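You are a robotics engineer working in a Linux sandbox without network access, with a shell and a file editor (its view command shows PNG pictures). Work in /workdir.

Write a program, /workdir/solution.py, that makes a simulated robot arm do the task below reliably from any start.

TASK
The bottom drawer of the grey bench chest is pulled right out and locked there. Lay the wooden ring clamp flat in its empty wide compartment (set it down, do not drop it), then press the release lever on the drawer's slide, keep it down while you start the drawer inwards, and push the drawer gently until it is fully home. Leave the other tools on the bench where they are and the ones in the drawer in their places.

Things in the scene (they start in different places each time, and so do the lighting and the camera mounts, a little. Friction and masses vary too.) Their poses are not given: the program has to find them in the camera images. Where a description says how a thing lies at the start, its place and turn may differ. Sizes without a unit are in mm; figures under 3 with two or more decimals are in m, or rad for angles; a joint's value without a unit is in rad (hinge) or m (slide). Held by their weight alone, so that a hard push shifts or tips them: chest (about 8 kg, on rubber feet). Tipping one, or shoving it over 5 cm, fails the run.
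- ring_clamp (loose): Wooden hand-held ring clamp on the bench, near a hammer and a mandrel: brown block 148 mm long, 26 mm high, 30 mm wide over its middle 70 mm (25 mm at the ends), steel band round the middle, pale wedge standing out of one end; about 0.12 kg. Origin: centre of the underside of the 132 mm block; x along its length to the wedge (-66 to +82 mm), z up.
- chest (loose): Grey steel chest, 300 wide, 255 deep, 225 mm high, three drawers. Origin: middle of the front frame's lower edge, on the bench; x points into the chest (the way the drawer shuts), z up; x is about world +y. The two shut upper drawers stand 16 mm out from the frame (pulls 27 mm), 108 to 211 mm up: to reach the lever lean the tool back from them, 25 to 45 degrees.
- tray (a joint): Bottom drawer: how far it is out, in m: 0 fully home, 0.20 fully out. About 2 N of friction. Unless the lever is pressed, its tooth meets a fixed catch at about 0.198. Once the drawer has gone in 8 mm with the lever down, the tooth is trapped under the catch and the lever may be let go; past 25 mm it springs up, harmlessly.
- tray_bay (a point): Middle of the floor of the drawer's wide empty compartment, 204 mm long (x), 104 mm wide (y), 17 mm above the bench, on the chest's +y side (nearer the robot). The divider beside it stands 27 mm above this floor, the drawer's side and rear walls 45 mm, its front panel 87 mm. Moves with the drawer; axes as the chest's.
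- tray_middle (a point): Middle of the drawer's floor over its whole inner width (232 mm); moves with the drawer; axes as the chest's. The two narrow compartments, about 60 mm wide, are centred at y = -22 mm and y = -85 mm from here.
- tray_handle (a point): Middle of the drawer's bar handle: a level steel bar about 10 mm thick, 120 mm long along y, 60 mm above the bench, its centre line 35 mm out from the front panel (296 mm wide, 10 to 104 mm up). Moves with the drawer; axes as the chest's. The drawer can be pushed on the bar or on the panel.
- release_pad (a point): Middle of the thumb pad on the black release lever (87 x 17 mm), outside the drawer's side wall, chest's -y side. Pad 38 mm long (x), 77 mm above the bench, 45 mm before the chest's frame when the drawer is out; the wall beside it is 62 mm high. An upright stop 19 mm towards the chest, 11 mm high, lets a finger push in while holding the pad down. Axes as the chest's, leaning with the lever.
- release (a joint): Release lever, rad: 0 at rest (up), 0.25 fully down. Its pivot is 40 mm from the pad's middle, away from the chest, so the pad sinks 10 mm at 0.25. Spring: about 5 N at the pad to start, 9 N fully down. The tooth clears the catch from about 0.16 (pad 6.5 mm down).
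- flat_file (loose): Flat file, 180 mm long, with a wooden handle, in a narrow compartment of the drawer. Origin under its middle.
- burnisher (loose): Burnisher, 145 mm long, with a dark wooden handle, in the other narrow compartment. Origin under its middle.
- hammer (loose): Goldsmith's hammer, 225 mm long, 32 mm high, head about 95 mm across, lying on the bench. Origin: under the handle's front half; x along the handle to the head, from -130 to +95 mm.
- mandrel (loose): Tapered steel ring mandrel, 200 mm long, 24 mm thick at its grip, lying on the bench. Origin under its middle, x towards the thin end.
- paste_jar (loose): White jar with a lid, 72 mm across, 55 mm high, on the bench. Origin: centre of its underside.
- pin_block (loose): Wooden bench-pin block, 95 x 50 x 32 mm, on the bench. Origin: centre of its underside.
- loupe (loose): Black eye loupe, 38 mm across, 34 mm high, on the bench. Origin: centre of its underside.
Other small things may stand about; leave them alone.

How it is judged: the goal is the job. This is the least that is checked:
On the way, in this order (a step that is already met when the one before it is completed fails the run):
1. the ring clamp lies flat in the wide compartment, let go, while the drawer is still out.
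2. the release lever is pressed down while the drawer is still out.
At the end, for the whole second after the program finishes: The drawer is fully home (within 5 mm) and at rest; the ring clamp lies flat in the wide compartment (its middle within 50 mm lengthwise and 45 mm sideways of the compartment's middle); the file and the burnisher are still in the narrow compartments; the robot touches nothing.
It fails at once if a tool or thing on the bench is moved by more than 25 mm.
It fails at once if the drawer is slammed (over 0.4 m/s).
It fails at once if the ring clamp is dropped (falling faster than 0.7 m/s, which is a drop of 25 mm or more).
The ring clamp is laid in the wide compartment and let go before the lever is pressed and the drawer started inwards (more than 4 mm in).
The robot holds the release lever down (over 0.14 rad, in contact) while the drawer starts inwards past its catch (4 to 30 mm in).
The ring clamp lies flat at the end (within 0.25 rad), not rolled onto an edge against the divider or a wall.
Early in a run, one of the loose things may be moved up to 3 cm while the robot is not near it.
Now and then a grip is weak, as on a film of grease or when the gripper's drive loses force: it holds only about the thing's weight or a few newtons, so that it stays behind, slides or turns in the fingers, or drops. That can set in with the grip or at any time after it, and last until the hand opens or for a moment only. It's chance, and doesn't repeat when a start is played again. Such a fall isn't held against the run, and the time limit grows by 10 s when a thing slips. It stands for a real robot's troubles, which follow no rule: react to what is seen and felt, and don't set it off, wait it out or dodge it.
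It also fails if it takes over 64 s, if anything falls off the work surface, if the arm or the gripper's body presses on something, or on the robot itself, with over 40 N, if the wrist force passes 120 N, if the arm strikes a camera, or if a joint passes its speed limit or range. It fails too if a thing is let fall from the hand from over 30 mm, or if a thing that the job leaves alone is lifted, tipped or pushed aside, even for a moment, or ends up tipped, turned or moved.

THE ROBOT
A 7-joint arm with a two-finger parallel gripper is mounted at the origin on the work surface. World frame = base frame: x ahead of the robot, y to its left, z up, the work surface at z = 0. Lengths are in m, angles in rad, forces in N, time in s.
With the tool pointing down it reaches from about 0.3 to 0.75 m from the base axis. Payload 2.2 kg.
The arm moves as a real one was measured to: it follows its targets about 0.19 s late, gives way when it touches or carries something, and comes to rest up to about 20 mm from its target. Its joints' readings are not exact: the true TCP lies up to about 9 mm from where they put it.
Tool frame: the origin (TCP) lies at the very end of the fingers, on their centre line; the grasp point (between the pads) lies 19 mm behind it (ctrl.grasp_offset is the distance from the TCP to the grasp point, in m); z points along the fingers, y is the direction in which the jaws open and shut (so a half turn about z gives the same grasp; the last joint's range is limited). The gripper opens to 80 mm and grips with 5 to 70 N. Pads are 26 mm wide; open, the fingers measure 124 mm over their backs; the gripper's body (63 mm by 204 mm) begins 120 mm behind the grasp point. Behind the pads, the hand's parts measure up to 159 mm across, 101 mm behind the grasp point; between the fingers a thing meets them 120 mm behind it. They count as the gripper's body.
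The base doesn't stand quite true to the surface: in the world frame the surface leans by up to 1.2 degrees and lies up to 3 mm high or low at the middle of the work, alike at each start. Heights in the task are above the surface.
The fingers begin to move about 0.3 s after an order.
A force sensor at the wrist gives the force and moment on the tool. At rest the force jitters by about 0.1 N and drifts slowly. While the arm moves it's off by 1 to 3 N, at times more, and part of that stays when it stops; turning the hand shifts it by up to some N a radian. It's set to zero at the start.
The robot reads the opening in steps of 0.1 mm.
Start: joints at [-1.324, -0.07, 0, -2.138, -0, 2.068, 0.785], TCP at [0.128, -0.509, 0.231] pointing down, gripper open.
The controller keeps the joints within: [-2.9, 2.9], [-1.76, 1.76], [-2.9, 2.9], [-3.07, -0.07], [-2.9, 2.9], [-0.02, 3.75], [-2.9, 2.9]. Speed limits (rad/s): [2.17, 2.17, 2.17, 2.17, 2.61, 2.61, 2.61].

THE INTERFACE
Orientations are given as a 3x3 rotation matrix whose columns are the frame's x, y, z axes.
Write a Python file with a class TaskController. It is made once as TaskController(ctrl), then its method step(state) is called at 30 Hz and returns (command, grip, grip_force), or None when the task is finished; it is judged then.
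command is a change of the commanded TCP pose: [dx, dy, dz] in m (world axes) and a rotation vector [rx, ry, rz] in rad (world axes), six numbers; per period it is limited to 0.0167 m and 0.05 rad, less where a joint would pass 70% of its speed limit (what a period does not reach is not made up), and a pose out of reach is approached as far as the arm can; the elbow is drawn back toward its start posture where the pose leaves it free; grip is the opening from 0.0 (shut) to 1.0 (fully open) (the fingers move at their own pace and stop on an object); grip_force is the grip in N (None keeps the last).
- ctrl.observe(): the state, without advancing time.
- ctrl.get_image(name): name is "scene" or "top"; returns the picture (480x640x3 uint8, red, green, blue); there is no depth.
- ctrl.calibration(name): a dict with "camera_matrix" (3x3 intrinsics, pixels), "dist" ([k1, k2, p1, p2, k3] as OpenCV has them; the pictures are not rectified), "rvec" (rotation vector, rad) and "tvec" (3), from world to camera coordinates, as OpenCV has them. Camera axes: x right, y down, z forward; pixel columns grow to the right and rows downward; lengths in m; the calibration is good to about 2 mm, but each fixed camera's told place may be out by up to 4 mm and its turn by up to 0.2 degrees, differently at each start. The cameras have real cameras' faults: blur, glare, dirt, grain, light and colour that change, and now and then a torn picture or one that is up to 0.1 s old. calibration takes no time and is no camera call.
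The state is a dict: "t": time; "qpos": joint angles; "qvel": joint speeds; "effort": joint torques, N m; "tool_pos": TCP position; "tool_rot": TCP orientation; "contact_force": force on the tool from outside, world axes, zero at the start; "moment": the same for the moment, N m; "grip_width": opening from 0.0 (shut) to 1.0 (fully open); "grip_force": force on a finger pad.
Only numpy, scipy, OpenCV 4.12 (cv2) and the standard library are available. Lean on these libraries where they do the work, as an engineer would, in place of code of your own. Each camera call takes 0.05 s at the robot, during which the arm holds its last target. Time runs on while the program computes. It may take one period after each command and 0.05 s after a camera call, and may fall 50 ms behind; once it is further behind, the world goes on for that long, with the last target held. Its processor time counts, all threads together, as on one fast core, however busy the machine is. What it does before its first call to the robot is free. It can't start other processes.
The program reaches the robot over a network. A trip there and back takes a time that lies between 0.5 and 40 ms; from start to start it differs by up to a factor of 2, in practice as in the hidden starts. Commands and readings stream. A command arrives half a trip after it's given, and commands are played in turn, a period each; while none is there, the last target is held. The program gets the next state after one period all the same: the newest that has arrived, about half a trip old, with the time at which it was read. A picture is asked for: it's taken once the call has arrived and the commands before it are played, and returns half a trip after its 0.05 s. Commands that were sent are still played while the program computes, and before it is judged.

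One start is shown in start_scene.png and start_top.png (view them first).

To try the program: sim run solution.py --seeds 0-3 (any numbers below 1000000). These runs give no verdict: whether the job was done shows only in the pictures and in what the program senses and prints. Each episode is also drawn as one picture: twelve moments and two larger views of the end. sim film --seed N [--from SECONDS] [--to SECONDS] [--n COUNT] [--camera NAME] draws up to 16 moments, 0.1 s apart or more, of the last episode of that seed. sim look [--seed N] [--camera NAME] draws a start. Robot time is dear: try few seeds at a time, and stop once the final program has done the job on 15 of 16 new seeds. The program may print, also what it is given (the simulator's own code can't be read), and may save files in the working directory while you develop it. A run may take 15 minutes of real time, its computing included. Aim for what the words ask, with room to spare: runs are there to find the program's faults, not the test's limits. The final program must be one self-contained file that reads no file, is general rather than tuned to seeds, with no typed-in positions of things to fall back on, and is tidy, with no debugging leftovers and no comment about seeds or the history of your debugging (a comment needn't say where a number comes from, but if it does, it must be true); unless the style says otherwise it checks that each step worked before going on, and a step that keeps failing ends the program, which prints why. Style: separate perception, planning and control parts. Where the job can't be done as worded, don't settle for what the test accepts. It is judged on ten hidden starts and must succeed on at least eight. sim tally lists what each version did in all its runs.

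View /workdir/start_scene.png

View /workdir/start_top.png

```bash
cd /workdir; ls -la; sim --help; sim run --help; sim look --help; sim film --help; nproc; python3 -c "import sys,numpy,scipy,cv2;print(sys.version,numpy.__version__,scipy.__version__)"
```

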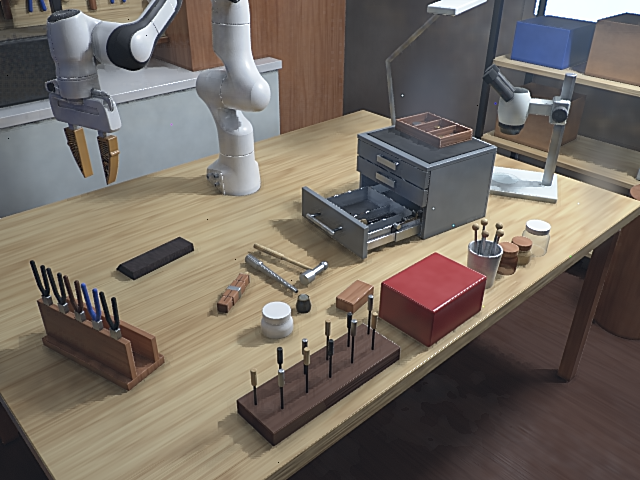

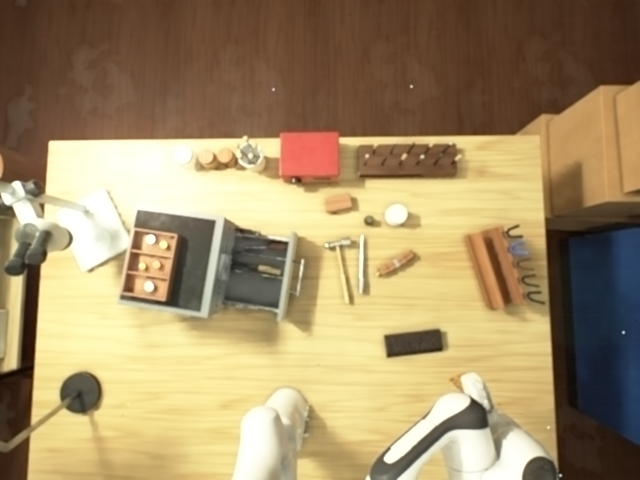

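```text
total 728
drwxr-xr-x  3 agent agent   4096 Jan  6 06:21 .
drwxr-xr-x 23 root  root    4096 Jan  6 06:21 ..
drwxr-xr-x  2 agent agent   4096 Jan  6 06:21 pics
-rw-r--r--  1 agent agent 424048 Jan  1  1970 start_scene.png
-rw-r--r--  1 agent agent 304724 Jan  1  1970 start_top.png
usage: sim [-h] {run,look,film,tally} ...

positional arguments:
  {run,look,film,tally}

options:
  -h, --help            show this help message and exit
usage: sim run [-h] [--seeds SEEDS] [--film] program

positional arguments:
  program

options:
  -h, --help     show this help message and exit
  --seeds SEEDS
  --film
usage: sim look [-h] [--seed SEED] [--camera CAMERA]

options:
  -h, --help       show this help message and exit
  --seed SEED
  --camera CAMERA
usage: sim film [-h] [--seed SEED] [--from START] [--to STOP] [--n N]
                [--camera CAMERA]

options:
  -h, --help       show this help message and exit
  --seed SEED
  --from START
  --to STOP
  --n N
  --camera CAMERA
4
3.13.15 (main, Aug  5 2026, 12:25:43) [GCC 15.3.0] 2.3.5 1.16.1
```

```bash
cd /workdir; sim look --seed 1; sim look --seed 2 --camera top; ls -la . pics; sim tally; python3 -c "import matplotlib" ; pip list 2>/dev/null
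```

```bash
cd /workdir; python3 -c "
import cv2
a=cv2.imread('start_scene.png')[100:330,200:510]
cv2.imwrite('/tmp/a.png',cv2.resize(a,None,fx=4,fy=4,interpolation=cv2.INTER_CUBIC))
a=cv2.imread('start_top.png')[180:340,110:430]
cv2.imwrite('/tmp/b.png',cv2.resize(a,None,fx=4,fy=4,interpolation=cv2.INTER_CUBIC))
"
```

View /tmp/a.png

View /tmp/b.png

```text
picture: /workdir/pics/look_1.png
picture: /workdir/pics/look_2.png
.:
total 728
drwxr-xr-x  3 agent agent   4096 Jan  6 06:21 .
drwxr-xr-x 23 root  root    4096 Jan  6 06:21 ..
drwxr-xr-x  2 agent agent   4096 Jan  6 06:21 pics
-rw-r--r--  1 agent agent 424048 Jan  1  1970 start_scene.png
-rw-r--r--  1 agent agent 304724 Jan  1  1970 start_top.png

pics:
total 808
drwxr-xr-x 2 agent agent   4096 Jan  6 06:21 .
drwxr-xr-x 3 agent agent   4096 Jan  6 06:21 ..
-rw-r--r-- 1 agent agent 463303 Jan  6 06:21 look_1.png
-rw-r--r-- 1 agent agent 350512 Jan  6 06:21 look_2.png
no runs yet
Traceback (most recent call last):
  File "<string>", line 1, in <module>
    import matplotlib
ModuleNotFoundError: No module named 'matplotlib'
```

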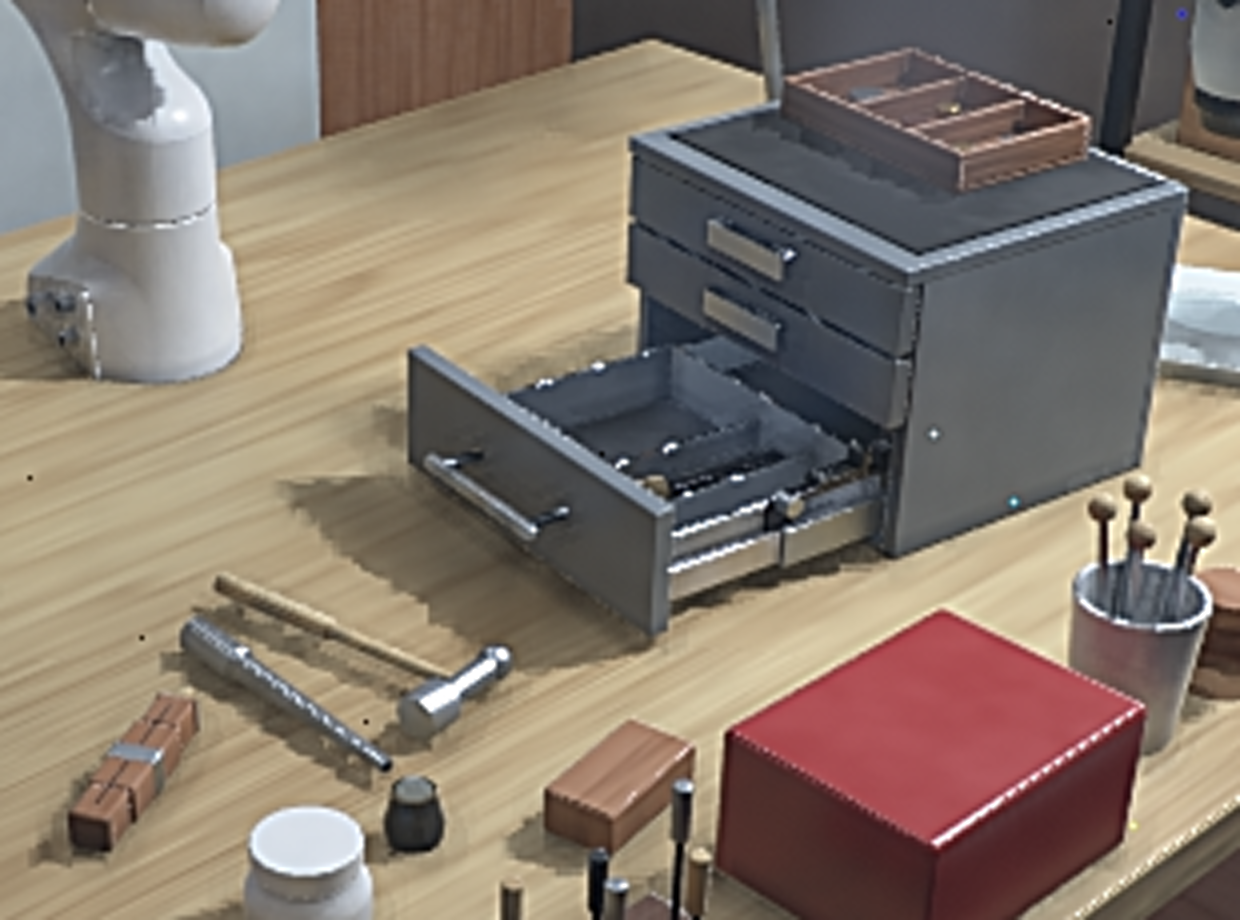

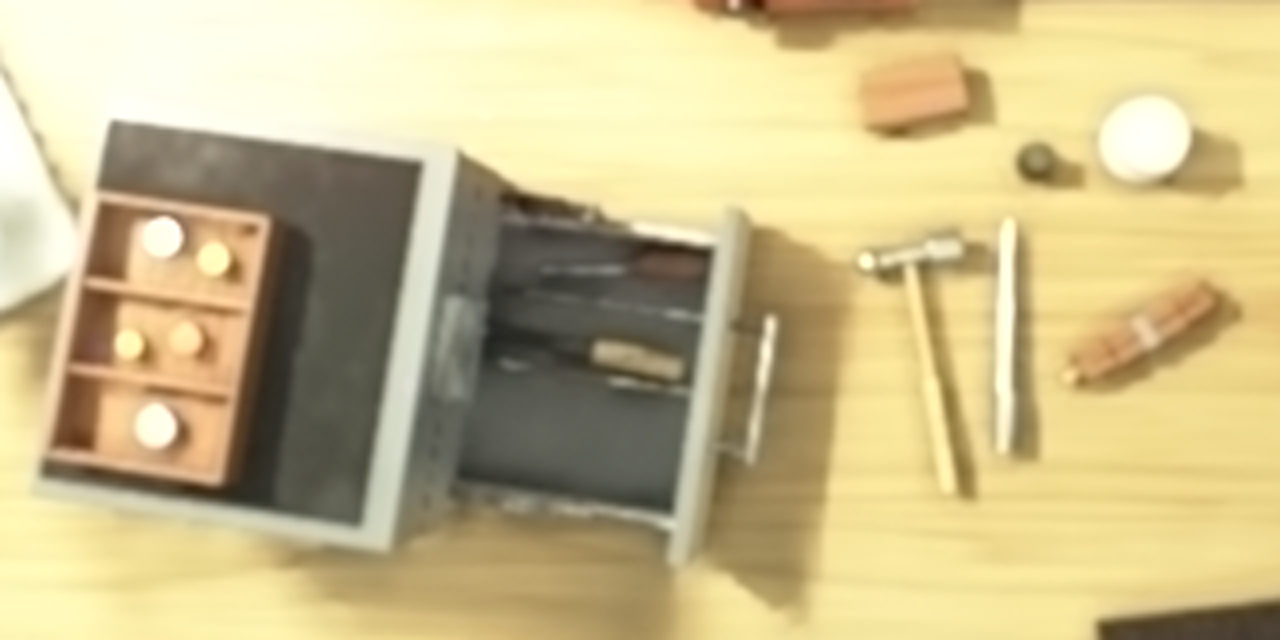

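```bash
cd /workdir; mkdir -p data; cat > cap.py <<'E'
import numpy as np, pickle, time, os
class TaskController:
    def __init__(s, ctrl):
        s.c=ctrl
        d={'cal':{n:ctrl.calibration(n) for n in('top','scene')},'top':[],'scene':[]}
        for i in range(3):
            for n in('top','scene'): d[n].append(ctrl.get_image(n))
        d['st']=ctrl.observe()
        k=len(os.listdir('/workdir/data'))
        pickle.dump(d,open('/workdir/data/c%d_%d.pkl'%(time.time()*1000%1e9,os.getpid()),'wb'))
        print(d['cal'],d['st'],ctrl.grasp_offset,[a for a in dir(ctrl) if a[0]!='_'])
    def step(s,st): return None
E
time sim run cap.py --seeds 0-1; ls data pics
```

```text
seed 0: ran (1.79 s)
  peaks (forces smoothed over 0.04 s; joint_speed as a share of its limit): {'wrist_N': 0.05, 'joint_speed': 0.0}
  printed:
    {'top': {'camera_matrix': array([[349.69333333,   0.        , 320.84666667],
           [  0.        , 349.48      , 244.40666667],
           [  0.        ,   0.        ,   1.        ]]), 'dist': array([0., 0., 0., 0., 0.]), 'rvec': array([ 2.1545354 , -2.16752123,  0.12427349]), 'tvec': array([-0.14301905,  0.56995342,  1.14662945])}, 'scene': {'camera_matrix': array([[590. ,   0. , 324.4],
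           [  0. , 590. , 246.8],
           [  0. ,   0. ,   1. ]]), 'dist': array([0., 0., 0., 0., 0.]), 'rvec': array([ 1.98784409,  0.85771248, -0.46421921]), 'tvec': array([-0.28791152, -0.20586068,  1.93023914])}} {'t': 0.475, 'qpos': array([-1.32397236e+00, -6.73196388e-02, -8.30431784e-06, -2.13915995e+00,
            1.02372554e-05,  2.06765716e+00,  7.85005932e-01]), 'qvel': array([ 0.00115482,  0.00218979, -0.00134713,  0.00245321, -0.00066936,
           -0.00118063,  0.00207162]), 'effort': array([-1.90922075e-01, -2.82772296e+01, -2.45930351e-01,  2.31156044e+01,
            5.54537927e-01,  2.49797865e+00,  2.08184845e-02]), 'tool_pos': array([ 0.1280678 , -0.50829092,  0.22907663]), 'tool_rot': array([[ 2.44304765e-01, -9.69697972e-01, -1.01274333e-03],
           [-9.69689478e-01, -2.44306864e-01,  4.05869803e-03],
           [-4.18313139e-03, -9.51271510e-06, -9.99991251e-01]]), 'contact_force': array([ 0.01121905, -0.15635601, -0.15364021]), 'moment': array([-0.00444208, -0.00149938,  0.00199002]), 'grip_force': 0.0, 'grip_width': 0.9995652173913044} 0.0189 ['PlanningError', 'calibration', 'get_image', 'grasp_offset', 'observe']
seed 1: ran (1.79 s)
  peaks (forces smoothed over 0.04 s; joint_speed as a share of its limit): {'wrist_N': 0.05, 'joint_speed': 0.0}
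  printed:
    {'top': {'camera_matrix': array([[349.69333333,   0.        , 320.84666667],
           [  0.        , 349.48      , 244.40666667],
           [  0.        ,   0.        ,   1.        ]]), 'dist': array([0., 0., 0., 0., 0.]), 'rvec': array([ 2.13255715, -2.1766418 ,  0.13042898]), 'tvec': array([-0.12241726,  0.57002129,  1.16595739])}, 'scene': {'camera_matrix': array([[590. ,   0. , 324.4],
           [  0. , 590. , 246.8],
           [  0. ,   0. ,   1. ]]), 'dist': array([0., 0., 0., 0., 0.]), 'rvec': array([ 1.96556855,  0.83761191, -0.46065295]), 'tvec': array([-0.29916604, -0.1940974 ,  1.92707579])}} {'t': 0.475, 'qpos': array([-1.32399734e+00, -6.73472052e-02, -1.43000131e-06, -2.13917201e+00,
            5.06297052e-06,  2.06765119e+00,  7.84984627e-01]), 'qvel': array([ 0.00168902, -0.00074746, -0.00337321,  0.00192286,  0.0003546 ,
            0.00078216, -0.00022183]), 'effort': array([ -0.20697417, -28.25574373,  -0.21452074,  23.10739016,
             0.56259817,   2.49945345,   0.03984203]), 'tool_pos': array([ 0.12805637, -0.50828954,  0.22908497]), 'tool_rot': array([[ 2.44310254e-01, -9.69696586e-01, -1.01520215e-03],
           [-9.69688136e-01, -2.44312363e-01,  4.04825640e-03],
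           [-4.17360685e-03, -4.60107234e-06, -9.99991290e-01]]), 'contact_force': array([-0.00701519, -0.02897968, -0.07740718]), 'moment': array([ 0.00142545, -0.00204022,  0.00875869]), 'grip_force': 0.0, 'grip_width': 0.9995652173913044} 0.0189 ['PlanningError', 'calibration', 'get_image', 'grasp_offset', 'observe']
2 run
data:
c216527147_1044.pkl
c216529920_1045.pkl

pics:
look_1.png
look_2.png

real	0m16.086s
user	0m0.064s
sys	0m0.017s
```

```bash
cd /workdir; sim run cap.py --seeds 2-11 | grep seed; ls data; python3 - <<'E'
import pickle,glob,cv2,numpy as np
fs=sorted(glob.glob('data/c*.pkl'))
D=[pickle.load(open(f,'rb')) for f in fs]
T=[cv2.resize(d['top'][0][130:370,90:490,::-1],None,fx=1.5,fy=1.5,interpolation=cv2.INTER_CUBIC) for d in D]
cv2.imwrite('/tmp/a.png',np.vstack([np.hstack(T[i:i+3]) for i in range(0,12,3)]))
T=[cv2.resize(d['scene'][0][100:340,140:540,::-1],None,fx=1.5,fy=1.5,interpolation=cv2.INTER_CUBIC) for d in D]
cv2.imwrite('/tmp/b.png',np.vstack([np.hstack(T[i:i+3]) for i in range(0,12,3)]))
for d in D:
  for n in('top','scene'):
    c=d['cal'][n];R=cv2.Rodrigues(c['rvec'])[0];print(n,(-R.T@c['tvec']).round(3),end=' ')
  print()
E
```

View /tmp/a.png

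View /tmp/b.png

```text
seed 2: ran (1.84 s)
seed 3: ran (1.74 s)
seed 4: ran (1.84 s)
seed 5: ran (1.84 s)
seed 6: ran (1.75 s)
seed 7: ran (1.8 s)
seed 8: ran (1.8 s)
seed 9: ran (1.77 s)
seed 10: ran (1.77 s)
seed 11: ran (1.84 s)
c216527147_1044.pkl
c216529920_1045.pkl
c216561095_1665.pkl
c216563823_1666.pkl
c216564694_1664.pkl
c216564953_1663.pkl
c216581863_2855.pkl
c216585114_2858.pkl
c216586123_2861.pkl
c216587743_2864.pkl
c216601396_4013.pkl
c216604228_4050.pkl
top [ 0.417 -0.138  1.227] scene [ 1.46  -1.023  0.814] 
top [ 0.432 -0.147  1.205] scene [ 1.458 -1.001  0.85 ] 
top [ 0.427 -0.12   1.23 ] scene [ 1.478 -0.997  0.838] 
top [ 0.44  -0.137  1.232] scene [ 1.477 -1.013  0.839] 
top [ 0.426 -0.125  1.219] scene [ 1.463 -1.015  0.837] 
top [ 0.418 -0.151  1.232] scene [ 1.474 -0.987  0.837] 
top [ 0.454 -0.152  1.22 ] scene [ 1.459 -1.009  0.843] 
top [ 0.415 -0.146  1.211] scene [ 1.453 -1.02   0.812] 
top [ 0.448 -0.128  1.222] scene [ 1.49  -1.003  0.812] 
top [ 0.425 -0.139  1.231] scene [ 1.467 -0.995  0.824] 
top [ 0.453 -0.146  1.237] scene [ 1.461 -0.998  0.835] 
top [ 0.424 -0.145  1.237] scene [ 1.453 -0.985  0.837]
```

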